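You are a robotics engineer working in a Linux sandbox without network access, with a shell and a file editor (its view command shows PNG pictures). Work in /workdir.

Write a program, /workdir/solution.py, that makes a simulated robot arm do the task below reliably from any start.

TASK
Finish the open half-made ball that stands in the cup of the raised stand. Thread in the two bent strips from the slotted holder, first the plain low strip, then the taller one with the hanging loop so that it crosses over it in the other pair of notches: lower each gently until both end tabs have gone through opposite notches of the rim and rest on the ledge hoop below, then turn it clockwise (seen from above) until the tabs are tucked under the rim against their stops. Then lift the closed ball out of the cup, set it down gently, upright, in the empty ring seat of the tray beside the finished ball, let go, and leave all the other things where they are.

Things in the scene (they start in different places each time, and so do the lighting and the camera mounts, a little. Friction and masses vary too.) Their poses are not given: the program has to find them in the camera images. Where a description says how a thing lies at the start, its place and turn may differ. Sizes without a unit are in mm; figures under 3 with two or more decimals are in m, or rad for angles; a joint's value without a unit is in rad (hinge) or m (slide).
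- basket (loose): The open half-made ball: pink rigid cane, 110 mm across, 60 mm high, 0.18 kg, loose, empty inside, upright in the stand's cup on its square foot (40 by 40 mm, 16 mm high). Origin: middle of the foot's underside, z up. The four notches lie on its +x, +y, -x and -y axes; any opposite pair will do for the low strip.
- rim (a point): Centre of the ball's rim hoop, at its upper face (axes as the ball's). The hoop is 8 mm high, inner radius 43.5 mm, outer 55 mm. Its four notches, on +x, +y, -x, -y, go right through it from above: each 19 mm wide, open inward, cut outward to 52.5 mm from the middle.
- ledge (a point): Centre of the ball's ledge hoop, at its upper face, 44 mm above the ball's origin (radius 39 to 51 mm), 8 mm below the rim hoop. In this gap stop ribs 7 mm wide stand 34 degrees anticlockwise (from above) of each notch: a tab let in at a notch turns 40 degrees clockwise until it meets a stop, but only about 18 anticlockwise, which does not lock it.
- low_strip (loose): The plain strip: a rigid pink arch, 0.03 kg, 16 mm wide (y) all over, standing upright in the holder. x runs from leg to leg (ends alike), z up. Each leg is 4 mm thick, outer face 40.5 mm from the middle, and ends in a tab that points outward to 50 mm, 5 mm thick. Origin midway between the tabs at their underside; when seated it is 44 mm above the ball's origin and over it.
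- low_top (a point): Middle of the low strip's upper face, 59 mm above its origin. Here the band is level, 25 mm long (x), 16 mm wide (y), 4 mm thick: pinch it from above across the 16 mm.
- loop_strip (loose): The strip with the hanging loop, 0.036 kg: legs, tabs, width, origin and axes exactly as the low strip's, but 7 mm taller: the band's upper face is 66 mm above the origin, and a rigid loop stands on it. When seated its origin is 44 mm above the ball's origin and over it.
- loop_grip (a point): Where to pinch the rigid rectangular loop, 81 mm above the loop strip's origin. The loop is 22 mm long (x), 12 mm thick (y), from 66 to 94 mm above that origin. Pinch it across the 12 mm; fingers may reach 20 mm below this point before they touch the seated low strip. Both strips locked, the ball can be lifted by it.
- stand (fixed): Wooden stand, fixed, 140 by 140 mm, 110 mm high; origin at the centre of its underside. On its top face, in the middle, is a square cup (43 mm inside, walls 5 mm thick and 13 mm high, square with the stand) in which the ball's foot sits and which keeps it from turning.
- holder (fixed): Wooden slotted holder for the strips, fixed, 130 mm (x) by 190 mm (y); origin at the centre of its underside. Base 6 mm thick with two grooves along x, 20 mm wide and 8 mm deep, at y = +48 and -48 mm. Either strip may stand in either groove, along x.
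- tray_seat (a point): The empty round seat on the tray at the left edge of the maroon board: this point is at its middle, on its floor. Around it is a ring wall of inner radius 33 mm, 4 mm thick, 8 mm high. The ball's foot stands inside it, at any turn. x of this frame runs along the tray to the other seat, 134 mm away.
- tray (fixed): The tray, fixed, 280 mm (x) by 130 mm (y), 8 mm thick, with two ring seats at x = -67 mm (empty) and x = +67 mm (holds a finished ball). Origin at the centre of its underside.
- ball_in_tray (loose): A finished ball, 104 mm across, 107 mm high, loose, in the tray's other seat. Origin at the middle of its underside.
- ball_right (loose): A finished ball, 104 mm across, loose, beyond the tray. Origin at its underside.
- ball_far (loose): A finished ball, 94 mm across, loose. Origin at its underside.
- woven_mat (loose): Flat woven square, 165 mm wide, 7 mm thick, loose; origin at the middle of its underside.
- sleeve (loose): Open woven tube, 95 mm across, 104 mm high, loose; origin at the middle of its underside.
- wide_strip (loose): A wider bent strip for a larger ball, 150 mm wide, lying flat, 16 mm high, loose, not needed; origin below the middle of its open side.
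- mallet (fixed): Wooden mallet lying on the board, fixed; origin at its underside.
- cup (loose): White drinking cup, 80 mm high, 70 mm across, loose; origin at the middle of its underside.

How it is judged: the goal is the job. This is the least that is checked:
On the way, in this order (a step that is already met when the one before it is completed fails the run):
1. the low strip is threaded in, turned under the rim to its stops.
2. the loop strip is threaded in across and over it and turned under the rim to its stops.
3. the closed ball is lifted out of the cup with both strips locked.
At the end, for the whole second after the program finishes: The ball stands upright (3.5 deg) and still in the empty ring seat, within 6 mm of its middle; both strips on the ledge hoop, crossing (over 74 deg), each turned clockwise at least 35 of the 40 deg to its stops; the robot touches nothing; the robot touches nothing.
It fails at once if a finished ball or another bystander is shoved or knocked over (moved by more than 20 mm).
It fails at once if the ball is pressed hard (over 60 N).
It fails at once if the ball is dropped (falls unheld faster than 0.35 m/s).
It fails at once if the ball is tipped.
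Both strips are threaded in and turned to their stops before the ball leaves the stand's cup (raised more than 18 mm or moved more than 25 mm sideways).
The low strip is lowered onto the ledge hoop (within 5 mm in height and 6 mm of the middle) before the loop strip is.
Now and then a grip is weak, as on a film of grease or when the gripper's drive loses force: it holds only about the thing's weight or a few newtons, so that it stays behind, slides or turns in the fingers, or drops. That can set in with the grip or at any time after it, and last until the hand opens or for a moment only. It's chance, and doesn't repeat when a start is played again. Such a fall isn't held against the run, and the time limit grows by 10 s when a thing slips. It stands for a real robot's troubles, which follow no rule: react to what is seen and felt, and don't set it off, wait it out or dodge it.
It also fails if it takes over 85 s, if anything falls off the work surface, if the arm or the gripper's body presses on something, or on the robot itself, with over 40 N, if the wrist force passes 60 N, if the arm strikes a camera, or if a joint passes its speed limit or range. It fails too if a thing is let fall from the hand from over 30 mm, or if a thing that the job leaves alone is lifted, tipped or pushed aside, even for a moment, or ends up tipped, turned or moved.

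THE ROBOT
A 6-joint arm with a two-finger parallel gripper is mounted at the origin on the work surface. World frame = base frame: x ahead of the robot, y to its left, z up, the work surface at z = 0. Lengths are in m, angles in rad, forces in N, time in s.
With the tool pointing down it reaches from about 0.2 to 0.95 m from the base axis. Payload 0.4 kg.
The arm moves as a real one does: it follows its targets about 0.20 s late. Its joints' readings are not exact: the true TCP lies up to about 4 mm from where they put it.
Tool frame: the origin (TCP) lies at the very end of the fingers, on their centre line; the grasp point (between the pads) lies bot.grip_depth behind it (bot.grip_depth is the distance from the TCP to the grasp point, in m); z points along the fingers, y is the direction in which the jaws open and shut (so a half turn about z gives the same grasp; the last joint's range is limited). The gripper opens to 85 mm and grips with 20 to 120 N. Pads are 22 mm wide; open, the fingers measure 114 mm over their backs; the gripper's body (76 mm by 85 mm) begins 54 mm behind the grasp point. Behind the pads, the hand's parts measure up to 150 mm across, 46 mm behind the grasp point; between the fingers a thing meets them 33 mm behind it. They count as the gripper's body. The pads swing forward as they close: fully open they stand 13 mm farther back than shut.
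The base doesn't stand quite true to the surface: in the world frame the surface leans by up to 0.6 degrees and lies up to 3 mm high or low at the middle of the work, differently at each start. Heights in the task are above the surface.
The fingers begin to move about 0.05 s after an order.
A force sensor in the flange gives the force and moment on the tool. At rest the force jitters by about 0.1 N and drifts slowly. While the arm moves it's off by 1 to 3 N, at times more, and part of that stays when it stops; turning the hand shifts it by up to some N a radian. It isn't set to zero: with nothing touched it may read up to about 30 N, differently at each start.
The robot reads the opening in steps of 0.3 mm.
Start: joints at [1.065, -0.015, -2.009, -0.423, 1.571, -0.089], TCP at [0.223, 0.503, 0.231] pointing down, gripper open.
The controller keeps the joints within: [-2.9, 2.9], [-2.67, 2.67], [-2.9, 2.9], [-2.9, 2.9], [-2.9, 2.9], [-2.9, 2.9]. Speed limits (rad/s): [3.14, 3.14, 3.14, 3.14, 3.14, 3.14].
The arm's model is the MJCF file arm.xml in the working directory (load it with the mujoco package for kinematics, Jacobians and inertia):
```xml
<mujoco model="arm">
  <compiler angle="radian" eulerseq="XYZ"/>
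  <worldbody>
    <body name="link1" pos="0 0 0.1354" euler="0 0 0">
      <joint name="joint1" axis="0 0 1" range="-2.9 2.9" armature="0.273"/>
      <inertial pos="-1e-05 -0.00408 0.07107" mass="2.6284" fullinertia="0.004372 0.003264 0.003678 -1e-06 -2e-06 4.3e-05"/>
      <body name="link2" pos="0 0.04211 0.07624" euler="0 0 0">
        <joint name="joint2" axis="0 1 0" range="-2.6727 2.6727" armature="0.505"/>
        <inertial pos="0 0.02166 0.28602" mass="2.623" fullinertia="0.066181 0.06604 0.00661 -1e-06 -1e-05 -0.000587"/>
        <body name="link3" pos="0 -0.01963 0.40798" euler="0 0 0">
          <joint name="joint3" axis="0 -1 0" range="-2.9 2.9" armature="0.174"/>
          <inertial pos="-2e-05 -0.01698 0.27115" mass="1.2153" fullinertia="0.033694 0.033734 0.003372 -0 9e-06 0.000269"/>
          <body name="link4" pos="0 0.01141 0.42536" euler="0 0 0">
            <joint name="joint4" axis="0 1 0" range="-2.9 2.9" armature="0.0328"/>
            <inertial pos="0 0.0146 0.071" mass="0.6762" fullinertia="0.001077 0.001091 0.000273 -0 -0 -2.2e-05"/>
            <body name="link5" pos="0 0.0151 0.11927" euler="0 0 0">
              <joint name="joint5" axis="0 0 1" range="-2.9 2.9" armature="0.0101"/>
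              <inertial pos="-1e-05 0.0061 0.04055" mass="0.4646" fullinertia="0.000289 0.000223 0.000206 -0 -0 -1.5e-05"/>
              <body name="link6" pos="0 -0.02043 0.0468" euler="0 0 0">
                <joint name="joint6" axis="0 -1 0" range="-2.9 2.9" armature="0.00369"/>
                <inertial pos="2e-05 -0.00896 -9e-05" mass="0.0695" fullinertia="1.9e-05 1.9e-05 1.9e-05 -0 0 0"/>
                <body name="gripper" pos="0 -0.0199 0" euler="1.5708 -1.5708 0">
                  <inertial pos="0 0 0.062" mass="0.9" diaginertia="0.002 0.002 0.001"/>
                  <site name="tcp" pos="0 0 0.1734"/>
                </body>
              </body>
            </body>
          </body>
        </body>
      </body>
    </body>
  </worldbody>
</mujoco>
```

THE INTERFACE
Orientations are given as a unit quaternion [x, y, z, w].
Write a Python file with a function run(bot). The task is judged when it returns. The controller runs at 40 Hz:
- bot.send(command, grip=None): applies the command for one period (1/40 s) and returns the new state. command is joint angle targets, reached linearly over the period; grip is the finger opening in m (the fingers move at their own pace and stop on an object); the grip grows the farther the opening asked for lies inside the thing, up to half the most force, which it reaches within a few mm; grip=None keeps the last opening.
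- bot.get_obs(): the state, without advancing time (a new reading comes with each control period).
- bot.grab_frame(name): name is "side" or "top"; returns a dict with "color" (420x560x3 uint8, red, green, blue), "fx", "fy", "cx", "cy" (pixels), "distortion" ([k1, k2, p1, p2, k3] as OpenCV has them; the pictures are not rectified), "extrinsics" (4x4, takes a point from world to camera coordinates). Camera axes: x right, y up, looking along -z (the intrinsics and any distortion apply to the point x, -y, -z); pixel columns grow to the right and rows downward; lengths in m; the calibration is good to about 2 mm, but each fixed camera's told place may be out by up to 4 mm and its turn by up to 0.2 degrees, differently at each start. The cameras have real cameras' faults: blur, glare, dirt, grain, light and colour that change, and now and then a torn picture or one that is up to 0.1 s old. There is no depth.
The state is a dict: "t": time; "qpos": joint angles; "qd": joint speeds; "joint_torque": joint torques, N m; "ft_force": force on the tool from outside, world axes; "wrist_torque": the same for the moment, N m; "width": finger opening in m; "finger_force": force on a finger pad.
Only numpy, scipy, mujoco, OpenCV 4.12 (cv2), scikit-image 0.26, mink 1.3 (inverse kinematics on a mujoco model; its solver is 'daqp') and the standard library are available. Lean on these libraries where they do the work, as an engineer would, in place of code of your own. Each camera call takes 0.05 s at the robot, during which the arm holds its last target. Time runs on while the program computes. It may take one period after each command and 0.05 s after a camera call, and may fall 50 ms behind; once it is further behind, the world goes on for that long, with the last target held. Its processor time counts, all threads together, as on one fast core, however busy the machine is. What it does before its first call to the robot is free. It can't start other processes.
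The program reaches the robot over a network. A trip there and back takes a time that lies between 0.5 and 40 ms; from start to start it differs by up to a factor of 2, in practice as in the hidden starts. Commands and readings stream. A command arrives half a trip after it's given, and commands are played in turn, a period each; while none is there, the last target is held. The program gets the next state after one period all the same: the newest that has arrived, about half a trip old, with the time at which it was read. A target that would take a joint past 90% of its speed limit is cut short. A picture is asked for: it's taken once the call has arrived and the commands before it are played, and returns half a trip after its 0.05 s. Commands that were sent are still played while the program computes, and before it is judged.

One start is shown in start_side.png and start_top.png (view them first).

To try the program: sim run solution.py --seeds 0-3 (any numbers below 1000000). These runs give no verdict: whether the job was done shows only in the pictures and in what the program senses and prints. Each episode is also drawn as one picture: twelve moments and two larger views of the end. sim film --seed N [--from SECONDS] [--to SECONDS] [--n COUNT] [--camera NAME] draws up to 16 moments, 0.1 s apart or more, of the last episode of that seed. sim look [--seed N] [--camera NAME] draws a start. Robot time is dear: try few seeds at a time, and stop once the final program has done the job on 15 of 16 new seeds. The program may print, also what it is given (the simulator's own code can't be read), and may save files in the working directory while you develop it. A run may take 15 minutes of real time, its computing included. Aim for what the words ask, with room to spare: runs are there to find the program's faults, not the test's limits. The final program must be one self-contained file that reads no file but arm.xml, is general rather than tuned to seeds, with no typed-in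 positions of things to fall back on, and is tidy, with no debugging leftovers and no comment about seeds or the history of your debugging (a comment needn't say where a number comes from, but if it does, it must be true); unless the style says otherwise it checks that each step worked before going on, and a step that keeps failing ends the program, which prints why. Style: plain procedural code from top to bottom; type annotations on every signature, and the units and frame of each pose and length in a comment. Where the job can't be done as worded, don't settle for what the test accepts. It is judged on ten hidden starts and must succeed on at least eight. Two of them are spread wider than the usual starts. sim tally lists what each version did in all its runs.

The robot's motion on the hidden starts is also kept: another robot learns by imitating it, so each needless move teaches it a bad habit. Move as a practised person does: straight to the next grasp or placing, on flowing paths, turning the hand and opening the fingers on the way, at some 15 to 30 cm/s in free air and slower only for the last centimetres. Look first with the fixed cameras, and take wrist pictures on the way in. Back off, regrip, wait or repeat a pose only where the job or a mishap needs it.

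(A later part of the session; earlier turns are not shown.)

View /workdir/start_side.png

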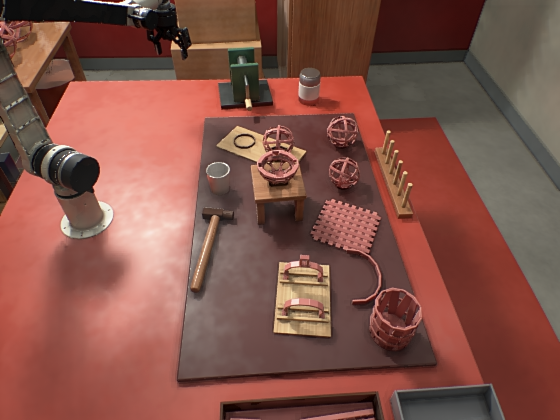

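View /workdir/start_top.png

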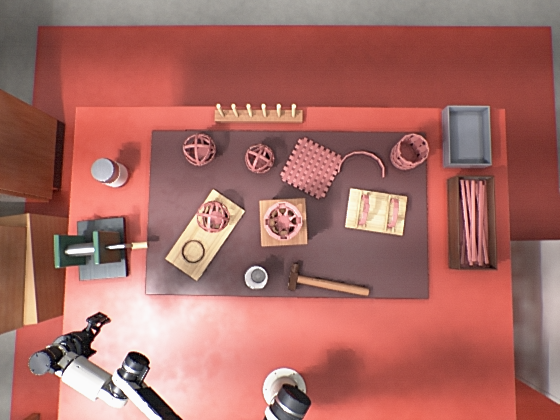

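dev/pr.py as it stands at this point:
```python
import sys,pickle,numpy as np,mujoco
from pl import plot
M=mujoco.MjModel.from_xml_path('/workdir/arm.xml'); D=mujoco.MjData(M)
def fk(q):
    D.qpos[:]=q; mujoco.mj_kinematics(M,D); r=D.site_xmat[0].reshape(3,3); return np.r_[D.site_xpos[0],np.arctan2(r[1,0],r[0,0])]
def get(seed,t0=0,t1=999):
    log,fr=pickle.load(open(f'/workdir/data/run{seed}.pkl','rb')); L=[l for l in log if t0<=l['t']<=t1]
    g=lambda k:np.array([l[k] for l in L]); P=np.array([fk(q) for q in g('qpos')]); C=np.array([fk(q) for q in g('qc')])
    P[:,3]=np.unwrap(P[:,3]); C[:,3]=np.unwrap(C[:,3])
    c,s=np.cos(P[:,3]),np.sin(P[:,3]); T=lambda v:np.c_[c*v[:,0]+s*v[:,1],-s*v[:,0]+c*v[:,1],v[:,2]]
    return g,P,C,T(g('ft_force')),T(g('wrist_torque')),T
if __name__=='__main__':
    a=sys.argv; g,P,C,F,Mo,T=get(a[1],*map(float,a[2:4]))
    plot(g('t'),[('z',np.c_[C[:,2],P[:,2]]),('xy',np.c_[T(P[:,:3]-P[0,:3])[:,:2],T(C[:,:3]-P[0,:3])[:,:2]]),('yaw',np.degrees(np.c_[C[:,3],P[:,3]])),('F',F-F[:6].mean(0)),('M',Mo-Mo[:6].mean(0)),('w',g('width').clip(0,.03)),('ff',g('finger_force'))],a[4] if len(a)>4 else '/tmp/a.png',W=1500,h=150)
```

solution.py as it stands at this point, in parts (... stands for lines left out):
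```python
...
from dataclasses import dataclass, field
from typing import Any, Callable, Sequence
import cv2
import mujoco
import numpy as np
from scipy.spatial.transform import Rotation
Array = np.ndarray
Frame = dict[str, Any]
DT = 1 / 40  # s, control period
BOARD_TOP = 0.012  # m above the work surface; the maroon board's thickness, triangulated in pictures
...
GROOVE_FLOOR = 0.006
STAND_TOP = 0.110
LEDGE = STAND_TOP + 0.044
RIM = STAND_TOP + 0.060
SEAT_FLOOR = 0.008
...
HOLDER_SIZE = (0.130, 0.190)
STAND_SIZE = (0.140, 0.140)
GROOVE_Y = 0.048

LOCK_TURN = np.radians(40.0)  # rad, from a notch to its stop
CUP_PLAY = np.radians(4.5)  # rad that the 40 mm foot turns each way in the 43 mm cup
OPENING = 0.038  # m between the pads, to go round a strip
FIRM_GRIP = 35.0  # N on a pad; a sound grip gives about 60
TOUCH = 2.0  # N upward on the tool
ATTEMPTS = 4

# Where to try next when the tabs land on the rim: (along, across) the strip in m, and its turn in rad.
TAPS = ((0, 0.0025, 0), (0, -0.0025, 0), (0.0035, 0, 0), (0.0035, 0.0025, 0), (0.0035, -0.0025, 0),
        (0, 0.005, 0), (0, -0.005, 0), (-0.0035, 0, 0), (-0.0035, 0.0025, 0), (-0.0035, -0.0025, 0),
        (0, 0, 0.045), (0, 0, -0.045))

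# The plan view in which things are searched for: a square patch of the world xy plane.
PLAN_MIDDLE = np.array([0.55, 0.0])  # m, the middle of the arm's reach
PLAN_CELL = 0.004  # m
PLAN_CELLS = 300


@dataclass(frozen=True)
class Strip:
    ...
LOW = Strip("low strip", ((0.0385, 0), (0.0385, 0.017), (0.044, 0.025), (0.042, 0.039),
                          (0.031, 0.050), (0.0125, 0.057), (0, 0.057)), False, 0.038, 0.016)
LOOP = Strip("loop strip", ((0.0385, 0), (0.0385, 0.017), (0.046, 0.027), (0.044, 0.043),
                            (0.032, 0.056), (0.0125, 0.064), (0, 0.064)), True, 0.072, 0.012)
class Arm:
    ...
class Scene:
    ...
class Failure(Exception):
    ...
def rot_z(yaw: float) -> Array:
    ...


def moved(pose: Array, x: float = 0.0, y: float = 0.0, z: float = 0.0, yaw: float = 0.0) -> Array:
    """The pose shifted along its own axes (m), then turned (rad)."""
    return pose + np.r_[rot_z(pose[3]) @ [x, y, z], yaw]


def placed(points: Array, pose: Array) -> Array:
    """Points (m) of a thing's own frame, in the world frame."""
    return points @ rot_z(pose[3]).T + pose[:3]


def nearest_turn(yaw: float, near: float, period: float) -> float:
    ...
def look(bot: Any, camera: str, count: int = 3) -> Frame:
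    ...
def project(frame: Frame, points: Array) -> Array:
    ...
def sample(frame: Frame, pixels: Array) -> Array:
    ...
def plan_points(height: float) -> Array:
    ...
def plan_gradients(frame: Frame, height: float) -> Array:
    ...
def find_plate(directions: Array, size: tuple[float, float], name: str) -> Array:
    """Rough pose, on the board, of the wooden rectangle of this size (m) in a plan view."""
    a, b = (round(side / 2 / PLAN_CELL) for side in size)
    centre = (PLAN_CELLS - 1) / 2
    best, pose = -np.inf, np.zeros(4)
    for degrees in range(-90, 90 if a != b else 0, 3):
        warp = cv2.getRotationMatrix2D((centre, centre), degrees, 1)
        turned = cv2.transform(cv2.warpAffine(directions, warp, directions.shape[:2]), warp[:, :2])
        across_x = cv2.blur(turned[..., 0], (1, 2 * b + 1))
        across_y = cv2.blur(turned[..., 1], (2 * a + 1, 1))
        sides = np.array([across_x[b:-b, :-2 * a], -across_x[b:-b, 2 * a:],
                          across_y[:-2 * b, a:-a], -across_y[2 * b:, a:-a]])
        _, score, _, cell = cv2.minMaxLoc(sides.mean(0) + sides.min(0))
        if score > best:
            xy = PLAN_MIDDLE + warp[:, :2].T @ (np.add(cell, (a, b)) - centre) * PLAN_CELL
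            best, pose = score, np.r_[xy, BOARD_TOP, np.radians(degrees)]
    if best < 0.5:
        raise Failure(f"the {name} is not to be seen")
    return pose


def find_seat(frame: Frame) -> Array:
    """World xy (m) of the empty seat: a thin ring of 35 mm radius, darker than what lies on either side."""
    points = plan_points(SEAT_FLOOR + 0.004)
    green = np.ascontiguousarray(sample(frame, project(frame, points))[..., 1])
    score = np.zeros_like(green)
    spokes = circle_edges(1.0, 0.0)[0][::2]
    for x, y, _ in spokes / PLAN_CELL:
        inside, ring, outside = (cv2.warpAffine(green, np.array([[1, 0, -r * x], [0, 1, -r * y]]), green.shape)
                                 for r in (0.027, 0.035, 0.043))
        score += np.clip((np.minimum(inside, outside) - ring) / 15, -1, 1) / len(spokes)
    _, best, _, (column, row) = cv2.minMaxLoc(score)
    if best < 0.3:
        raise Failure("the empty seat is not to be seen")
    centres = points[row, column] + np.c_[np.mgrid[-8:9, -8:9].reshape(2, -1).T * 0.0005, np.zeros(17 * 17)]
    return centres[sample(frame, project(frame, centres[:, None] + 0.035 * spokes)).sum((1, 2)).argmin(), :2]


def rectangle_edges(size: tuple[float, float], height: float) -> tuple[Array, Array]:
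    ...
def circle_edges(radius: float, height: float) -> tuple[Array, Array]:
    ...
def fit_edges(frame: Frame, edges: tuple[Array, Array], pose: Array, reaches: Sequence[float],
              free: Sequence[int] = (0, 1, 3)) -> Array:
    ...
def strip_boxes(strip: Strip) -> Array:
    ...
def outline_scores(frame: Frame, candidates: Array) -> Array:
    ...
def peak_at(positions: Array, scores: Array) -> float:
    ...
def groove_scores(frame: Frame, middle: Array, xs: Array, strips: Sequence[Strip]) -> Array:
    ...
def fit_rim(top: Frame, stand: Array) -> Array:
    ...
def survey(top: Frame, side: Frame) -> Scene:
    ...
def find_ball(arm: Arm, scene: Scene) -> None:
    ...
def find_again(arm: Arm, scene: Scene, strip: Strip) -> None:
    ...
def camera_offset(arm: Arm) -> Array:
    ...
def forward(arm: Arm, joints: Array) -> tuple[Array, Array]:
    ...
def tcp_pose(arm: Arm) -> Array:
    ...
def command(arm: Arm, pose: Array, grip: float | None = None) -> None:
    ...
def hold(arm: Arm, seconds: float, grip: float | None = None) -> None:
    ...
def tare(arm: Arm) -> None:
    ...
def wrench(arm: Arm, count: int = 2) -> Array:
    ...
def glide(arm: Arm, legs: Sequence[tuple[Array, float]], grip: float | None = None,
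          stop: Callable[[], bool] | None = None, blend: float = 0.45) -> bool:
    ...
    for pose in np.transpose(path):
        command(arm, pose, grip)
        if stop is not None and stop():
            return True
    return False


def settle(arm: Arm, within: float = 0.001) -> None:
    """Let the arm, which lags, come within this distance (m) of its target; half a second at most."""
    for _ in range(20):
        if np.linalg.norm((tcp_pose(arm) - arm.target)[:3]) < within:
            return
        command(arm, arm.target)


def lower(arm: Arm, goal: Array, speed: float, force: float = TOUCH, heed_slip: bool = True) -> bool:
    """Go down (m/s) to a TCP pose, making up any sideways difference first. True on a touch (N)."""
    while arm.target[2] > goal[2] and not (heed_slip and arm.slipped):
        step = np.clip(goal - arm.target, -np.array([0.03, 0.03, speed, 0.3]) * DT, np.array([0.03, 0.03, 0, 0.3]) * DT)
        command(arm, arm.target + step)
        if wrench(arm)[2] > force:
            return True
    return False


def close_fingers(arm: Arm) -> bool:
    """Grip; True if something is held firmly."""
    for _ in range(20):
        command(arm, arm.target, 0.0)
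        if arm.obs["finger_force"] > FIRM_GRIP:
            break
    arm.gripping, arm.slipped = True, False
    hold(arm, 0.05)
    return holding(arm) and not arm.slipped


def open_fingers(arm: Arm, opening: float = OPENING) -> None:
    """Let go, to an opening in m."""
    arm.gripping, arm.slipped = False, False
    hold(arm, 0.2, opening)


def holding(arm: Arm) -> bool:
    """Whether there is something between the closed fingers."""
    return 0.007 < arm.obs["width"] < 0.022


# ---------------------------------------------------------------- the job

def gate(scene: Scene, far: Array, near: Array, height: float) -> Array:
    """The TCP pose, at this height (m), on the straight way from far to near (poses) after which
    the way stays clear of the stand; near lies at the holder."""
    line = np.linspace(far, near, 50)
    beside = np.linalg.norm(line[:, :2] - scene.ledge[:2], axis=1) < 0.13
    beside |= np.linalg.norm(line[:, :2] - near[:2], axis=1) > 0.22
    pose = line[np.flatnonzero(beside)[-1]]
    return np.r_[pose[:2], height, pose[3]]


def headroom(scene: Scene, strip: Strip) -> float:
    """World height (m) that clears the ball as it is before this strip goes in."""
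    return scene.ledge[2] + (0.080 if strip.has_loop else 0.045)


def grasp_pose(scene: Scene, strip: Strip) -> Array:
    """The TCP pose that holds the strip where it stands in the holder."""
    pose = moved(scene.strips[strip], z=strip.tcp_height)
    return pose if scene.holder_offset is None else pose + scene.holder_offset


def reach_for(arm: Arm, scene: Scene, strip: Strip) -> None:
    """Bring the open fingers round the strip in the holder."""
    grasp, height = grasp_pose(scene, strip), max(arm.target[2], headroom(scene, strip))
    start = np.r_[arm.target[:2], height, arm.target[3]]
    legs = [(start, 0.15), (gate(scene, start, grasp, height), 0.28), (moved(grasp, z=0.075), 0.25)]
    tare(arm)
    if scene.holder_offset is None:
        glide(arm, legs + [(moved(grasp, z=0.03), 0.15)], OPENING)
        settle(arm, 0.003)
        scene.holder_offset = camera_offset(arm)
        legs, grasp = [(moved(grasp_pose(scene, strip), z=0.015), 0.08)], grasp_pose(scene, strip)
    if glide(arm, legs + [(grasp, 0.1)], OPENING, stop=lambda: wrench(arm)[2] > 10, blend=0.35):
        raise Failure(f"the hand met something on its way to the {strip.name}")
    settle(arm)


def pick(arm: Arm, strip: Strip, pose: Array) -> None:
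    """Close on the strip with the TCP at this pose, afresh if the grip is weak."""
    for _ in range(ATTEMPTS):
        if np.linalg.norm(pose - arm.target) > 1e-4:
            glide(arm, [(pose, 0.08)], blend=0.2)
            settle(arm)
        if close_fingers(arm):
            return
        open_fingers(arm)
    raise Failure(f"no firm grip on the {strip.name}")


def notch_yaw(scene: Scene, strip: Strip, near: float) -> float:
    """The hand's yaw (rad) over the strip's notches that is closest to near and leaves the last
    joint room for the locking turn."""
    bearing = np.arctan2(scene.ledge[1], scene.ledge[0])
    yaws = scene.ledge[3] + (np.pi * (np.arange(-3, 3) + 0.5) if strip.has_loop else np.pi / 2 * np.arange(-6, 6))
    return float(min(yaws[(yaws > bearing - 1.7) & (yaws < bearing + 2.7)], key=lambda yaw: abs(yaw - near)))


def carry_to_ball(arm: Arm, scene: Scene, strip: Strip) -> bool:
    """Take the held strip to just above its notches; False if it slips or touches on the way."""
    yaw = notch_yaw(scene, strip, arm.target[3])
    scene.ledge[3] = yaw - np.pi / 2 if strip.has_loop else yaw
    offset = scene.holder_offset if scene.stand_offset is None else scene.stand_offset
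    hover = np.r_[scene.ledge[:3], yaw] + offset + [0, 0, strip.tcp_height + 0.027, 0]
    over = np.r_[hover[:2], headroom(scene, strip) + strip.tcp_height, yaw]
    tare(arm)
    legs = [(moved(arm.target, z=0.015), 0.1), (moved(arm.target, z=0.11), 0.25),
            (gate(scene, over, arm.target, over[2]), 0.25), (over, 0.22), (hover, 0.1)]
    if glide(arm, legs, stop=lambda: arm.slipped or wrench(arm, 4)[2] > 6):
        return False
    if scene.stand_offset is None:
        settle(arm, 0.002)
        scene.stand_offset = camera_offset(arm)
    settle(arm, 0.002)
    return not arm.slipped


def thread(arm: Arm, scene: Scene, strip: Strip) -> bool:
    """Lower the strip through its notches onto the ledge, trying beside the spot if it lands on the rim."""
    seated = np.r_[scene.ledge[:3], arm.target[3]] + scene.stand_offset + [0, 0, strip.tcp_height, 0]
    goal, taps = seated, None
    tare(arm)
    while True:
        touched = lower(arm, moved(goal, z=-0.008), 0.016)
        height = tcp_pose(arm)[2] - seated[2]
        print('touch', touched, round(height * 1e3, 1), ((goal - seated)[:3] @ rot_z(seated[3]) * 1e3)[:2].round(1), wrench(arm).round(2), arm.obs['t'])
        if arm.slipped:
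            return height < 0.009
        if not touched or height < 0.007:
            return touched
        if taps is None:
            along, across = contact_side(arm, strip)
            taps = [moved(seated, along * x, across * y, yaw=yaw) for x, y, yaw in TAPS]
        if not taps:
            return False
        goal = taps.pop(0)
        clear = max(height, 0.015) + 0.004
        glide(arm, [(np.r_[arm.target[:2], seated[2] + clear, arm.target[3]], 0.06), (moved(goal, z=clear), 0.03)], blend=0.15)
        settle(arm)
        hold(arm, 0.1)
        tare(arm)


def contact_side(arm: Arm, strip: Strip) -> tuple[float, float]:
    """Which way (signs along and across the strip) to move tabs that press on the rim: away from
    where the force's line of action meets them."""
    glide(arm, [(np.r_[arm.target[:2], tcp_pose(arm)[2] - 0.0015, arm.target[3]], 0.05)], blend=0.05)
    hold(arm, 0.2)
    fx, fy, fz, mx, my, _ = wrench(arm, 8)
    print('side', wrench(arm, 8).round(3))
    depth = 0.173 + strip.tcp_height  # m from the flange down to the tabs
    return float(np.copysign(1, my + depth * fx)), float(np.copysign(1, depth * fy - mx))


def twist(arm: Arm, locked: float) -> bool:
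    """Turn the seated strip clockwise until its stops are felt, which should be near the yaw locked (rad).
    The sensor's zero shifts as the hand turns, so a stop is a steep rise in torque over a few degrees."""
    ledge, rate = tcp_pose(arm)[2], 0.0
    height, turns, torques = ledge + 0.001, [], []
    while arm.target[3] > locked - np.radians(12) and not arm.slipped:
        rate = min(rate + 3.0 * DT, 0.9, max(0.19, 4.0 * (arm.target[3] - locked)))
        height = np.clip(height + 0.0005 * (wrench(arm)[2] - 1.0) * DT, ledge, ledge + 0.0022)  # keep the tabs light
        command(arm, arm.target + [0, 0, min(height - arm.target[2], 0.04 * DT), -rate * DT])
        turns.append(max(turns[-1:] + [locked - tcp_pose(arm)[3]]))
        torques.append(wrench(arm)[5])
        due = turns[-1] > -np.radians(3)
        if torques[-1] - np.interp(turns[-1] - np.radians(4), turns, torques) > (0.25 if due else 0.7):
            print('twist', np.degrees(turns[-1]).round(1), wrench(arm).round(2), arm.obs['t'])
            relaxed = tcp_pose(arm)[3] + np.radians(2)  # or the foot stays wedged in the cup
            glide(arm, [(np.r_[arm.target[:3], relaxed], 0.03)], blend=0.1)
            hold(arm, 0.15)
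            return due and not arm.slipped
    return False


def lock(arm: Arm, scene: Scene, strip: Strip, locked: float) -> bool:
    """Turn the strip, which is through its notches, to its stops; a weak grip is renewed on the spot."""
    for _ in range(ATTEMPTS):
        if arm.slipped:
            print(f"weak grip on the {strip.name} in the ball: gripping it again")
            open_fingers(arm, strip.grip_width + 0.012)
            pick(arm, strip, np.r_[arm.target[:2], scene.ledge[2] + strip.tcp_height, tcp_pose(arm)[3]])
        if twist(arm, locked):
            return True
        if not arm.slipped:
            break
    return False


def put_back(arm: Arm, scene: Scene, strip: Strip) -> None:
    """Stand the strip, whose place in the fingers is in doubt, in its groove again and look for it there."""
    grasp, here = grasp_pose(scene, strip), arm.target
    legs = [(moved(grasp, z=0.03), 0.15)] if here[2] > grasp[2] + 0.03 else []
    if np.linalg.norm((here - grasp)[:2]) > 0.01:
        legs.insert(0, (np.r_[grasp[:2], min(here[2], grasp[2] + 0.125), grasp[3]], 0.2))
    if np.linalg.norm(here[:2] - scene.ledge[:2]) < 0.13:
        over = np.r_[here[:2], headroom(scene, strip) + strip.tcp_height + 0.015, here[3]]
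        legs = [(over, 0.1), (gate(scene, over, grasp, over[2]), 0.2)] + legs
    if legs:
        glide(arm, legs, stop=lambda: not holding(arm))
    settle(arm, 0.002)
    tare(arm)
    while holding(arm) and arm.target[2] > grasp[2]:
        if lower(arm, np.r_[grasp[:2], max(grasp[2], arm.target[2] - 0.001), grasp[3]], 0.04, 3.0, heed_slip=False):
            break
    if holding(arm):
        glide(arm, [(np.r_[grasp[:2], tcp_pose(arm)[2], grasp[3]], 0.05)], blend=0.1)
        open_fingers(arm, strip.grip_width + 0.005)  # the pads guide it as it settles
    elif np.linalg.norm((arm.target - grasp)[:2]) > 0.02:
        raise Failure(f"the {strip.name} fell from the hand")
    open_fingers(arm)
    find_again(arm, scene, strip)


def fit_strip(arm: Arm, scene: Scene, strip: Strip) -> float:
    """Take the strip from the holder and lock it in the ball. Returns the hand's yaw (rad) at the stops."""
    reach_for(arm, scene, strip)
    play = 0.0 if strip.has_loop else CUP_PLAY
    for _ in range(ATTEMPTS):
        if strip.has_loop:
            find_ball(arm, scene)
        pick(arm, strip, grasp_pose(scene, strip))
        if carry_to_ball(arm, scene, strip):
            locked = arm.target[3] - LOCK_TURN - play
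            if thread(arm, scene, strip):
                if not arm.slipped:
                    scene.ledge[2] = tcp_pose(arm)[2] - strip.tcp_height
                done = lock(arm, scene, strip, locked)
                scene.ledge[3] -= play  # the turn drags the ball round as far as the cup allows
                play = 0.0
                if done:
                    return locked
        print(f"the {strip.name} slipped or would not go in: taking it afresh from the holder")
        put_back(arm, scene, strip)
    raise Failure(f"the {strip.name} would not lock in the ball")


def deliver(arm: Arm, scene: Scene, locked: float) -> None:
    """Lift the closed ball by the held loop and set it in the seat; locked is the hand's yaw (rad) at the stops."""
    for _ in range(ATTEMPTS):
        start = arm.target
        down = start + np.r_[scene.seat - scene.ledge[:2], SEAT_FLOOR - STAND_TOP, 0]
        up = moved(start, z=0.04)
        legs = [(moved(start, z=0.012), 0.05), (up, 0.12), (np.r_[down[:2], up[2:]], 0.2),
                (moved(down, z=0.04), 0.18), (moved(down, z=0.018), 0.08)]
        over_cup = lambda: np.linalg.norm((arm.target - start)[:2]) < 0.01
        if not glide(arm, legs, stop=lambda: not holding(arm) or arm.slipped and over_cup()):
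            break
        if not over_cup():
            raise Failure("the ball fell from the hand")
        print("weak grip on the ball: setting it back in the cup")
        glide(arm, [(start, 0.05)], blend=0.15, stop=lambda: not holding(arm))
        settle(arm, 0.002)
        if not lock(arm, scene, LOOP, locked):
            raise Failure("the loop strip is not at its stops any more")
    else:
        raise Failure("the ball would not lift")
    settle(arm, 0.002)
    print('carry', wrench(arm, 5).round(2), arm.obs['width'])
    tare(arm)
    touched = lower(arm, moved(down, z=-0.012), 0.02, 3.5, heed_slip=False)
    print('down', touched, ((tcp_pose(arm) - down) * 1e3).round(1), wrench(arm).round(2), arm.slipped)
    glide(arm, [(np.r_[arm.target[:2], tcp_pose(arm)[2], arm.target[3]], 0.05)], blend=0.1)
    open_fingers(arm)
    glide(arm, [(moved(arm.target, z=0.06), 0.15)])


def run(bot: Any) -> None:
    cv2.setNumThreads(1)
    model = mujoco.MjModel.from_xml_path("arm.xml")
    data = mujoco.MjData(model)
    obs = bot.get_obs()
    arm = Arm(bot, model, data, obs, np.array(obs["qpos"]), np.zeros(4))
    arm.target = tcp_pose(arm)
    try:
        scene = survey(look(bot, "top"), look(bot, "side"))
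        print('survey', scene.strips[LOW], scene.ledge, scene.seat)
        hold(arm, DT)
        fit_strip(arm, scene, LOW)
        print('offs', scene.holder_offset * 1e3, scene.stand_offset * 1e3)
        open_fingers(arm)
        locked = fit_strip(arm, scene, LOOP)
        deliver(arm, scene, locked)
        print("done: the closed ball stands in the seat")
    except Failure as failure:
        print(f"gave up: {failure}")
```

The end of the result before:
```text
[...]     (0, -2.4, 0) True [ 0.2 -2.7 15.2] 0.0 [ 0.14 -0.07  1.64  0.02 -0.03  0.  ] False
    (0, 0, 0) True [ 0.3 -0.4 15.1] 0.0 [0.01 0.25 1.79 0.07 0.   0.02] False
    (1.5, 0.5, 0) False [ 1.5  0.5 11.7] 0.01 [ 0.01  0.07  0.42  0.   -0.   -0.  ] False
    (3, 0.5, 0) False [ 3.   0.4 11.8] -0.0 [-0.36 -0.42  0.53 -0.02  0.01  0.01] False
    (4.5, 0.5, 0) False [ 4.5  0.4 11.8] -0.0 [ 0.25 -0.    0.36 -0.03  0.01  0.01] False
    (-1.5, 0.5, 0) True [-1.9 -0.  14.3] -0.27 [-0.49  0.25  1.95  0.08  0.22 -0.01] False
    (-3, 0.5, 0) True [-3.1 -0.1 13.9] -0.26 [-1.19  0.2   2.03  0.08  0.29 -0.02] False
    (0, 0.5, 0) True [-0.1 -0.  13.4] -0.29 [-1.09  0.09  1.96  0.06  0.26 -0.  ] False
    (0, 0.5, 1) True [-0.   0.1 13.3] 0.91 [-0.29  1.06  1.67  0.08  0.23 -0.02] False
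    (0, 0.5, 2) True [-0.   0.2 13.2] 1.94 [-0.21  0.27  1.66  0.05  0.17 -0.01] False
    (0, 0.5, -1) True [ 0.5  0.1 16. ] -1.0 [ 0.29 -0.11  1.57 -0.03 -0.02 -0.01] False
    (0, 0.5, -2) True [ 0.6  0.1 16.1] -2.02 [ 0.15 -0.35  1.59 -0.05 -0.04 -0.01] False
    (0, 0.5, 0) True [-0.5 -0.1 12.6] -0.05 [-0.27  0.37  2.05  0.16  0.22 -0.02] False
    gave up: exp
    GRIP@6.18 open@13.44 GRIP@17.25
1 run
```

```bash
cd /workdir/dev; python pr.py 8 21 36 /tmp/a.png; cat > t11.py <<'E'
from pr import *
import os
A=[];b=[]
for s in range(20):
    if s==16: continue
    g,P,C,F,Mo,T=get(s); t=g('t')
    m=np.flatnonzero((g('width')<.0125)&(g('width')>.009)&(C[:,2]>.22)&(C[:,2]<.25))
    k=m[np.argmax([(Mo[i,2]-Mo[i-14,2]) if abs(C[i,2]-C[i-14,2])<.002 else -9 for i in m])]
    dM=Mo[k]-Mo[k-14]; e=T(P[:,:3]-C[:,:3])[k]*1e3; yaw=P[k,3]-np.arctan2(P[k,1],P[k,0])
    push=dM[0]/.245; print(s,np.degrees(yaw).round(),'Fy %.1f'%push,'defl %.1f'%e[1],'Mz %.2f'%dM[2])
    A.append([-np.sin(yaw),np.cos(yaw)]); b.append([push,e[1]])
A=np.array(A); b=np.array(b); x=np.linalg.lstsq(A,b,rcond=None)[0]; print('radial,tangential x (force,defl)\n',x,(b-A@x).std(0))
E
python t11.py; sed -n '/^def find_ball/,/^def camera_offset/p' ../solution.py | head -5; wc -l ../solution.py
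```

View /tmp/a.png

```text
0 -12.0 Fy -0.3 defl -0.2 Mz 0.72
1 -116.0 Fy 1.0 defl -0.1 Mz 0.52
2 11.0 Fy 0.2 defl 0.4 Mz 0.68
3 37.0 Fy 0.0 defl 0.6 Mz 0.69
4 -103.0 Fy 3.3 defl -0.2 Mz 0.58
5 5.0 Fy 0.0 defl 0.1 Mz 1.01
6 48.0 Fy 0.6 defl 0.6 Mz 1.01
7 23.0 Fy 0.4 defl 0.7 Mz 0.88
8 -121.0 Fy 1.8 defl -0.1 Mz 0.63
9 -20.0 Fy 0.0 defl 1.7 Mz 0.76
10 20.0 Fy -0.2 defl -0.2 Mz 0.77
11 -27.0 Fy 0.2 defl 1.5 Mz 0.73
12 32.0 Fy -1.3 defl 0.5 Mz 0.79
13 -15.0 Fy 0.0 defl 0.6 Mz 0.72
14 -6.0 Fy 0.0 defl 1.2 Mz 0.73
15 -127.0 Fy 4.1 defl -0.4 Mz 0.58
17 26.0 Fy -1.5 defl -0.6 Mz 0.68
18 20.0 Fy 0.2 defl 0.0 Mz 0.71
19 -109.0 Fy 1.7 defl -0.6 Mz 0.68
radial,tangential x (force,defl)
 [[ 1.78281517  0.21109489]
 [-0.00380599  0.59370678]] [0.95114481 0.55721521]
def find_ball(arm: Arm, scene: Scene) -> None:
    """Update how the ball sits in the play of its cup, from its rim and its notches, which look dark.
    The hand must be away from it."""
    top = look(arm.bot, "top")
    shift = np.clip(fit_rim(top, scene.stand) - scene.rim_seen, -0.002, 0.002)
733 ../solution.py
```

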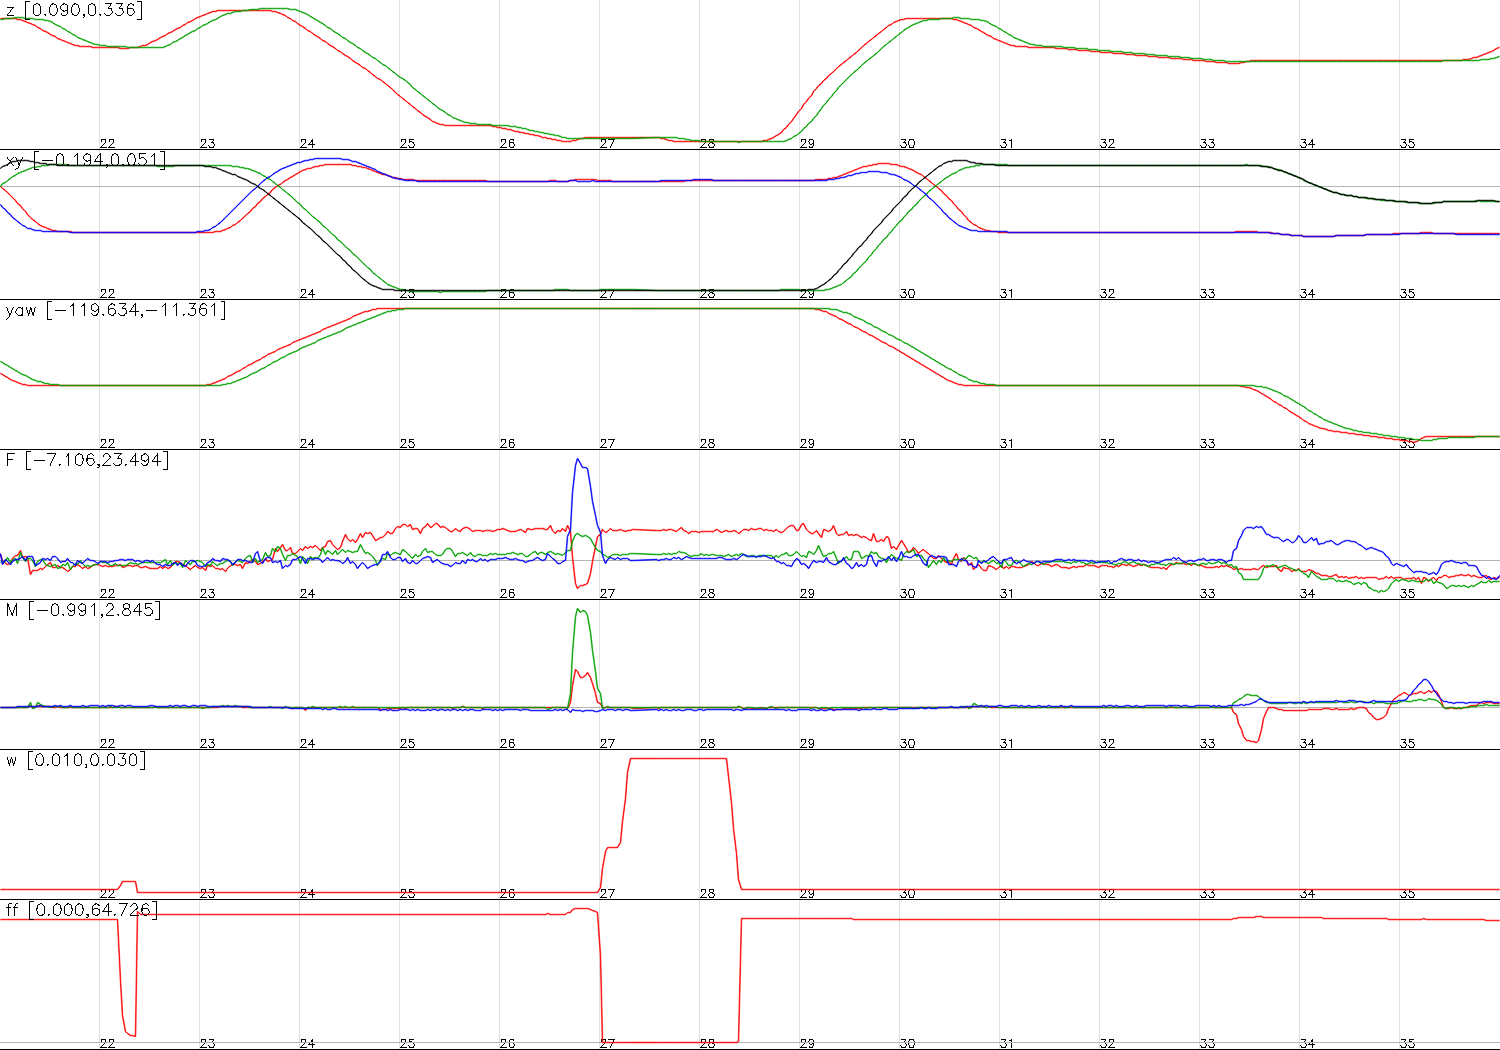

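```bash
cd /workdir; python - <<'E'
import re
s=open('solution.py').read()
a=s.index('# Where to try next when'); b=s.index('# The plan view in which')
s=s[:a]+s[b:]
s=s.replace("ATTEMPTS = 4\n","ATTEMPTS = 4  # at any one step\nTAPS = 11  # tries at the notches with one grip\n")
s=re.sub(r"    print\('(ball|again)'.*\n","",s)
s=s.replace("if best < 0.3:\n        raise Failure(\"the empty","if best < 0.5:\n        raise Failure(\"the empty")
a=s.index('def settle(')
s=s[:a]+'''def settle(arm: Arm, within: float = 0.001) -> None:
    """Let the arm, which lags, come within this distance (m) of its target; half a second at most."""
    for _ in range(20):
        if np.linalg.norm((tcp_pose(arm) - arm.target)[:3]) < within:
            return
        command(arm, arm.target)


def lower(arm: Arm, goal: Array, speed: float, force: float, stop: Callable[[], bool]) -> bool:
    """Go down (m/s) to a TCP pose, making up any small sideways difference first, unless stop says
    otherwise. Returns whether it ended on a touch of this force (N)."""
    most = np.array([0.03, 0.03, speed, 0.3]) * DT
    while arm.target[2] > goal[2] + 1e-6 and not stop():
        command(arm, arm.target + np.clip(goal - arm.target, -most, most))
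        if wrench(arm)[2] > force:
            return True
    return False


def ease(arm: Arm) -> None:
    """Stop pressing down: bring the target back up to the height the arm has reached."""
    glide(arm, [(at_height(arm.target, tcp_pose(arm)[2]), 0.06)], blend=0.1)


def holding(arm: Arm) -> bool:
    """Whether there is something between the closed fingers."""
    return 0.007 < arm.obs["width"] < 0.022


def open_fingers(arm: Arm, opening: float = OPENING) -> None:
    """Let go, to an opening in m."""
    arm.gripping, arm.slipped = False, False
    hold(arm, 0.2, opening)


def pick(arm: Arm, strip: Strip, pose: Array) -> None:
    """Bring the open fingers the last bit to this TCP pose and grip the strip, afresh if the grip is weak."""
    if np.linalg.norm(pose - arm.target) > 1e-4:
        tare(arm)
        legs = [(at_height(pose, max(pose[2], arm.target[2])), 0.08), (pose, 0.06)]
        if glide(arm, legs, stop=lambda: wrench(arm)[2] > BUMP, blend=0.2):
            raise Failure(f"the fingers met something on their way round the {strip.name}")
        settle(arm)
    for _ in range(ATTEMPTS):
        tare(arm)
        for _ in range(20):
            command(arm, arm.target, 0.0)
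            if arm.obs["finger_force"] > FIRM_GRIP:
                break
        arm.gripping, arm.slipped = True, False
        hold(arm, 0.05)
        if not holding(arm):
            raise Failure(f"the {strip.name} is not between the fingers")
        if not arm.slipped:
            return
        open_fingers(arm, strip.grip_width + 0.012)
    raise Failure(f"no firm grip on the {strip.name}")


# ---------------------------------------------------------------- the job

def headroom(scene: Scene, strip: Strip) -> float:
    """World height (m) that clears the ball as it is before this strip goes in."""
    return scene.ledge[2] + (0.080 if strip.has_loop else 0.045)


def gate(scene: Scene, far: Array, near: Array) -> Array:
    """The TCP pose on the level, straight way from far to above near (poses; near is at the holder)
    from which the hand can slope down clear of the stand."""
    line = np.linspace(far, at_height(near, far[2]), 50)
    stay_up = np.linalg.norm(line[:, :2] - scene.ledge[:2], axis=1) < STAND_CLEARANCE
    stay_up |= np.linalg.norm(line[:, :2] - near[:2], axis=1) > 0.22
    return line[np.flatnonzero(stay_up)[-1]]


def grasp_pose(scene: Scene, strip: Strip) -> Array:
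    """The TCP pose that holds the strip where it stands in the holder."""
    pose = moved(scene.strips[strip], z=strip.tcp_height)
    return pose if scene.holder_offset is None else pose + scene.holder_offset


def seated_pose(scene: Scene, strip: Strip, near: float) -> Array:
    """The TCP pose that holds the strip on the ledge under its notches. Of the yaws that leave the
    last joint room for the locking turn, it has the one closest to near (rad)."""
    bearing = np.arctan2(scene.ledge[1], scene.ledge[0])
    yaws = scene.ledge[3] + (np.pi * (np.arange(-3, 3) + 0.5) if strip.has_loop else np.pi / 2 * np.arange(-6, 6))
    yaw = min(yaws[(yaws > bearing - 1.7) & (yaws < bearing + 2.7)], key=lambda yaw: abs(yaw - near))
    offset = scene.holder_offset if scene.stand_offset is None else scene.stand_offset
    return np.r_[scene.ledge[:2], scene.ledge[2] + strip.tcp_height, yaw] + offset


def reach_for(arm: Arm, scene: Scene, strip: Strip) -> None:
    """Bring the open fingers round the strip in the holder; the first time, look at the wrist on the way in."""
    grasp = grasp_pose(scene, strip)
    start = at_height(arm.target, max(arm.target[2], headroom(scene, strip)))
    legs = [(start, 0.15), (gate(scene, start, grasp), 0.28), (moved(grasp, z=0.075), 0.25)]
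    tare(arm)
    if scene.holder_offset is None:
        glide(arm, legs + [(moved(grasp, z=0.03), 0.15)], OPENING)
        settle(arm, 0.003)
        scene.holder_offset = camera_offset(arm)
        grasp = grasp_pose(scene, strip)
        legs = [(moved(grasp, z=0.015), 0.08)]
    if glide(arm, legs + [(grasp, 0.1)], OPENING, stop=lambda: wrench(arm)[2] > BUMP, blend=0.35):
        raise Failure(f"the hand met something on its way to the {strip.name}")
    settle(arm)


def carry_to_ball(arm: Arm, scene: Scene, strip: Strip) -> bool:
    """Take the held strip to 11 mm above its notches; False if it slips or touches on the way."""
    seated = seated_pose(scene, strip, arm.target[3])
    over = at_height(seated, headroom(scene, strip) + strip.tcp_height)
    legs = [(moved(arm.target, z=0.015), 0.1), (moved(arm.target, z=0.11), 0.25),
            (gate(scene, over, arm.target), 0.25), (over, 0.22), (moved(seated, z=RIM - LEDGE + 0.011), 0.1)]
    if glide(arm, legs, stop=lambda: arm.slipped or wrench(arm, 4)[2] > 6):
        return False
    settle(arm, 0.002)
    if scene.stand_offset is None:
        scene.stand_offset = camera_offset(arm)
    return not arm.slipped


def thread(arm: Arm, strip: Strip, seated: Array) -> bool:
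    """Lower the strip through its notches; seated is the TCP pose expected on the ledge. If the tabs
    land on the rim, lift them and try the likeliest spot that is left. True once they are through."""
    along, across = np.meshgrid(np.linspace(-0.008, 0.008, 65), np.linspace(-0.008, 0.008, 65))  # m, tool axes
    odds = (1 + (along / 0.003) ** 2 + (across / 0.0025) ** 2) ** -2.5  # of where the notches really are
    play = (np.abs(along) < 0.0021) & (np.abs(across) < 0.0009)  # misses that are sure to go in
    goal = seated
    for _ in range(TAPS):
        tare(arm)
        touched = lower(arm, moved(goal, z=-0.008), 0.016, TOUCH, stop=lambda: arm.slipped)
        x, y, height = (tcp_pose(arm) - seated)[:3] @ rot_z(seated[3])
        if arm.slipped or not touched or height < 0.007:
            return height < 0.009 if arm.slipped else touched
        clear = max(height, RIM - LEDGE) + 0.0035
        glide(arm, [(at_height(arm.target, seated[2] + clear), 0.06)], blend=0.15)

        odds[(np.abs(along - x) < 0.0021) & (np.abs(across - y) < 0.0009)] *= 0.1
        fx, _, fz, _, my, _ = wrench(arm, 10)
        lever = (my + (FLANGE_TO_TCP + strip.tcp_height) * fx) / max(fz, 1.0)  # m from the contact to the middle
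        if abs(lever) > 0.03:  # one tab alone touched, so it probably reaches too far out
            odds[np.sign(lever) * (along - x) > 0.001] *= 3
        best = cv2.filter2D(odds, -1, play.astype(float), borderType=cv2.BORDER_CONSTANT).argmax()
        goal = moved(seated, along.flat[best], across.flat[best])
        glide(arm, [(moved(goal, z=clear), 0.03)], blend=0.15)
        settle(arm)
        hold(arm, 0.1)
    return False


def twist(arm: Arm, locked: float) -> bool:
    """Turn the seated strip clockwise until its stops are felt, which should be near the yaw locked (rad).
    The sensor's zero shifts as the hand turns, so a stop is a steep rise in torque over a few degrees."""
    ledge, rate, turns, torques = tcp_pose(arm)[2], 0.0, [], []
    while arm.target[3] > locked - np.radians(12) and not arm.slipped:
        rate = min(rate + 3.0 * DT, 0.9, max(0.19, 4.0 * (arm.target[3] - locked)))  # rad/s
        height = ledge + np.clip(0.0003 + 0.0003 * wrench(arm, 4)[2], 0, 0.0025)  # keeps the tabs light
        command(arm, arm.target + [0, 0, min(height - arm.target[2], 0.04 * DT), -rate * DT])
        turns.append(max(turns[-1:] + [locked - tcp_pose(arm)[3]]))
        torques.append(wrench(arm)[5])
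        due = turns[-1] > -np.radians(3)
        if torques[-1] - np.interp(turns[-1] - np.radians(4), turns, torques) > (0.25 if due else 0.7):
            relaxed = tcp_pose(arm)[3] + np.radians(2)  # or the foot stays wedged in the cup
            glide(arm, [(np.r_[arm.target[:3], relaxed], 0.03)], blend=0.1)
            hold(arm, 0.15)
            return due and not arm.slipped
    return False


def regrip(arm: Arm, strip: Strip, seated: Array) -> None:
    """Let the strip rest on the ball and grip it afresh at the TCP position of the pose seated."""
    print(f"gripping the {strip.name} afresh on the ball")
    yaw = tcp_pose(arm)[3]
    open_fingers(arm, strip.grip_width + 0.012)
    pick(arm, strip, np.r_[seated[:3], yaw])


def lock(arm: Arm, strip: Strip, seated: Array, locked: float) -> bool:
    """Turn the strip, which is through its notches at the TCP pose seated, to its stops near the yaw
    locked (rad). A weak grip is renewed on the spot."""
    for _ in range(ATTEMPTS):
        if arm.slipped:
            regrip(arm, strip, seated)
        if twist(arm, locked):
            return True
        if not arm.slipped:
            break
    return False


def put_back(arm: Arm, scene: Scene, strip: Strip) -> None:
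    """Stand the strip, whose place in the fingers is in doubt, in its groove again and look for it there."""
    def dropped() -> bool:
        return not holding(arm)

    grasp, seated = grasp_pose(scene, strip), seated_pose(scene, strip, arm.target[3])
    if np.linalg.norm((arm.target - seated)[:2]) < 0.01 and (dropped() or arm.obs["finger_force"] < FIRM_GRIP):
        tare(arm)
        if lower(arm, seated, 0.025, TOUCH, stop=dropped):
            ease(arm)
        regrip(arm, strip, seated)

    here = arm.target
    legs = [(moved(grasp, z=0.025), 0.12)] if here[2] > grasp[2] + 0.025 else []
    if np.linalg.norm((here - grasp)[:2]) > 0.01:
        legs.insert(0, (at_height(grasp, min(here[2], grasp[2] + 0.125)), 0.2))
    if np.linalg.norm(here[:2] - scene.ledge[:2]) < STAND_CLEARANCE:
        over = at_height(here, headroom(scene, strip) + strip.tcp_height + 0.015)
        legs = [(over, 0.1), (gate(scene, over, grasp), 0.2)] + legs
    if legs and not dropped():
        glide(arm, legs, stop=dropped)
        settle(arm, 0.003)
    if dropped() and np.linalg.norm((tcp_pose(arm) - grasp)[:2]) > 0.02:
        raise Failure(f"the {strip.name} fell from the hand")
    if not dropped():
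        tare(arm)
        firm = arm.obs["finger_force"] > FIRM_GRIP  # then it may sit high in the fingers, and the floor is felt
        lower(arm, moved(grasp, z=-0.018 if firm else 0.0), 0.022, 3.0, stop=dropped)
        ease(arm)
        open_fingers(arm, strip.grip_width + 0.005)  # the pads guide it as it settles
    open_fingers(arm)
    find_again(arm, scene, strip)


def fit_strip(arm: Arm, scene: Scene, strip: Strip) -> float:
    """Take the strip from the holder and lock it in the ball. Returns the hand's yaw (rad) at the stops."""
    reach_for(arm, scene, strip)
    for attempt in range(ATTEMPTS):
        if strip.has_loop or attempt:
            find_ball(arm, scene)
        pick(arm, strip, grasp_pose(scene, strip))
        if carry_to_ball(arm, scene, strip) and thread(arm, strip, seated_pose(scene, strip, arm.target[3])):
            if not arm.slipped:
                scene.ledge[2] = tcp_pose(arm)[2] - strip.tcp_height
            # The turn drags the ball round as far as its cup allows.
            locked = nearest_turn(scene.stand[3], arm.target[3], np.pi / 2) - CUP_PLAY - LOCK_TURN
            threaded = at_height(arm.target, scene.ledge[2] + strip.tcp_height)
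            if lock(arm, strip, threaded, locked):
                scene.ledge[3] = threaded[3] - (np.pi / 2 if strip.has_loop else 0)
                return locked
        print(f"the {strip.name} slipped or would not go in: back to the holder with it")
        put_back(arm, scene, strip)
    raise Failure(f"the {strip.name} would not lock in the ball")


def carry_ball(arm: Arm, scene: Scene, locked: float) -> Array:
    """Lift the closed ball by the held loop and take it to just above the seat; locked is the hand's
    yaw (rad) at the stops. Returns the TCP pose at which it should stand in the seat."""
    for _ in range(ATTEMPTS):
        start = arm.target
        down = start + np.r_[scene.seat - scene.ledge[:2], SEAT_FLOOR - STAND_TOP, 0]
        up = moved(start, z=0.04)
        legs = [(moved(start, z=0.012), 0.05), (up, 0.12), (at_height(down, up[2]), 0.2),
                (moved(down, z=0.04), 0.18), (moved(down, z=0.018), 0.08)]
        if not glide(arm, legs, stop=lambda: not holding(arm)
                     or (arm.slipped and np.linalg.norm((arm.target - start)[:2]) < 0.005)):
            settle(arm, 0.002)
            return down
        if np.linalg.norm((tcp_pose(arm) - start)[:2]) > 0.012:
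            raise Failure("the ball fell from the hand")
        if holding(arm):
            glide(arm, [(start, 0.04)], stop=lambda: not holding(arm) or wrench(arm)[2] > BUMP, blend=0.15)
            settle(arm, 0.002)
        if not lock(arm, LOOP, start, locked):
            raise Failure("the loop strip is not at its stops any more")
    raise Failure("the ball would not lift")


def set_down(arm: Arm, down: Array) -> None:
    """Lower the ball into the seat, where the TCP should have the pose down, and let go. If its foot
    lands on the ring, try beside that spot."""
    for x, y in ((0, 0), (0.0035, 0), (-0.0035, 0), (0, 0.0035), (0, -0.0035)):  # m, tool axes
        spot = moved(down, x, y)
        if x or y:
            glide(arm, [(at_height(arm.target, down[2] + 0.016), 0.06), (moved(spot, z=0.016), 0.03)], blend=0.15)
            settle(arm)
        tare(arm)
        touched = lower(arm, moved(spot, z=-0.010), 0.018, 3.5, stop=lambda: not holding(arm))
        if not touched and not arm.slipped:
            raise Failure("the ball met no floor in the seat")
        if arm.slipped or tcp_pose(arm)[2] < down[2] + 0.0045:
            break
    else:
        raise Failure("the ball's foot would not go into the ring")
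    if arm.slipped:
        print("the grip on the ball was weak: its foot is taken to be in the ring, unchecked")
    ease(arm)
    open_fingers(arm)
    glide(arm, [(moved(arm.target, z=0.06), 0.15)])


def run(bot: Any) -> None:
    """Do the job; if a step keeps failing, stop and print why."""
    cv2.setNumThreads(1)
    model = mujoco.MjModel.from_xml_path("arm.xml")
    data = mujoco.MjData(model)
    obs = bot.get_obs()
    arm = Arm(bot, model, data, obs, np.array(obs["qpos"]), np.zeros(4))
    arm.target = tcp_pose(arm)
    try:
        scene = survey(look(bot, "top"), look(bot, "side"))
        hold(arm, DT)  # a first force reading
        fit_strip(arm, scene, LOW)
        open_fingers(arm)
        locked = fit_strip(arm, scene, LOOP)
        set_down(arm, carry_ball(arm, scene, locked))
        print("done: the closed ball is set down in the seat")
    except Failure as failure:
        print(f"gave up: {failure}")
'''
s=s.replace('''TOUCH = 2.0  # N upward on the tool
''','''TOUCH = 2.0  # N upward on the tool, in slow moves
BUMP = 10.0  # N upward on the tool, in fast moves
FLANGE_TO_TCP = 0.1734  # m
STAND_CLEARANCE = 0.13  # m from the stand's middle, within which the hand stays above the ball
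''')
s=s.replace('''def placed(''','''def at_height(pose: Array, z: float) -> Array:
    """The pose with its world z (m) replaced."""
    return np.array([pose[0], pose[1], z, pose[3]])


def placed(''')
open('solution.py','w').write(s)

w=open('dev/wrap.py').read()
w=w.replace("_run=run\n",'''_run=run
_lower=lower
def lower(arm,goal,speed,force,stop):
    r=_lower(arm,goal,speed,force,stop); import sys
    print(' lower[%s] %s above goal %.1f xy %s t %.1f'%(sys._getframe(1).f_code.co_name,r,(tcp_pose(arm)[2]-goal[2])*1e3,(goal[:2]@rot_z(goal[3])[:2,:2]*1e3).round(1),arm.obs['t'])); return r
_twist=twist
def twist(arm,locked):
    r=_twist(arm,locked); print(' twist',r,'%.1f Fz %.1f t %.1f'%(np.degrees(locked-arm.target[3])+2,wrench(arm,10)[2],arm.obs['t'])); return r
_fb=find_ball
def find_ball(arm,scene):
    _fb(arm,scene); print(' ball',((scene.ledge-scene.stand)[:2]*1e3).round(1),np.degrees(scene.ledge[3]-nearest_turn(scene.stand[3],scene.ledge[3],np.pi/2)).round(1))
''')
open('dev/wrap.py','w').write(w)
E
python - <<'E'
# offline: coverage of the tap search against a 4.6 x 2.4 mm window, without the lever hint
import numpy as np,cv2
al,ac=np.meshgrid(np.linspace(-.008,.008,65),np.linspace(-.008,.008,65)); odds=(1+(al/.003)**2+(ac/.0025)**2)**-2.5
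play=(abs(al)<.0021)&(abs(ac)<.0009); x=y=0; rng=np.random.default_rng(0); E=rng.normal(size=(20000,2))*[.0018,.0015]; left=np.ones(len(E),bool)
for k in range(11):
    left&=~((abs(E[:,0]-x)<.0023)&(abs(E[:,1]-y)<.0012)); print(round(x*1e3,1),round(y*1e3,1),left.mean().round(3))
    odds[(abs(al-x)<.0021)&(abs(ac-y)<.0009)]*=.1; b=cv2.filter2D(odds,-1,play.astype(float),borderType=0).argmax(); x,y=al.flat[b],ac.flat[b]
E
```

```text
0.0 0.0 0.539
0.0 -1.7 0.386
0.0 1.7 0.239
1.7 0.0 0.188
-2.5 0.0 0.133
0.0 -3.5 0.116
0.0 3.5 0.096
-2.3 -1.7 0.079
2.3 1.7 0.061
-2.3 1.7 0.043
2.3 -1.7 0.023
```

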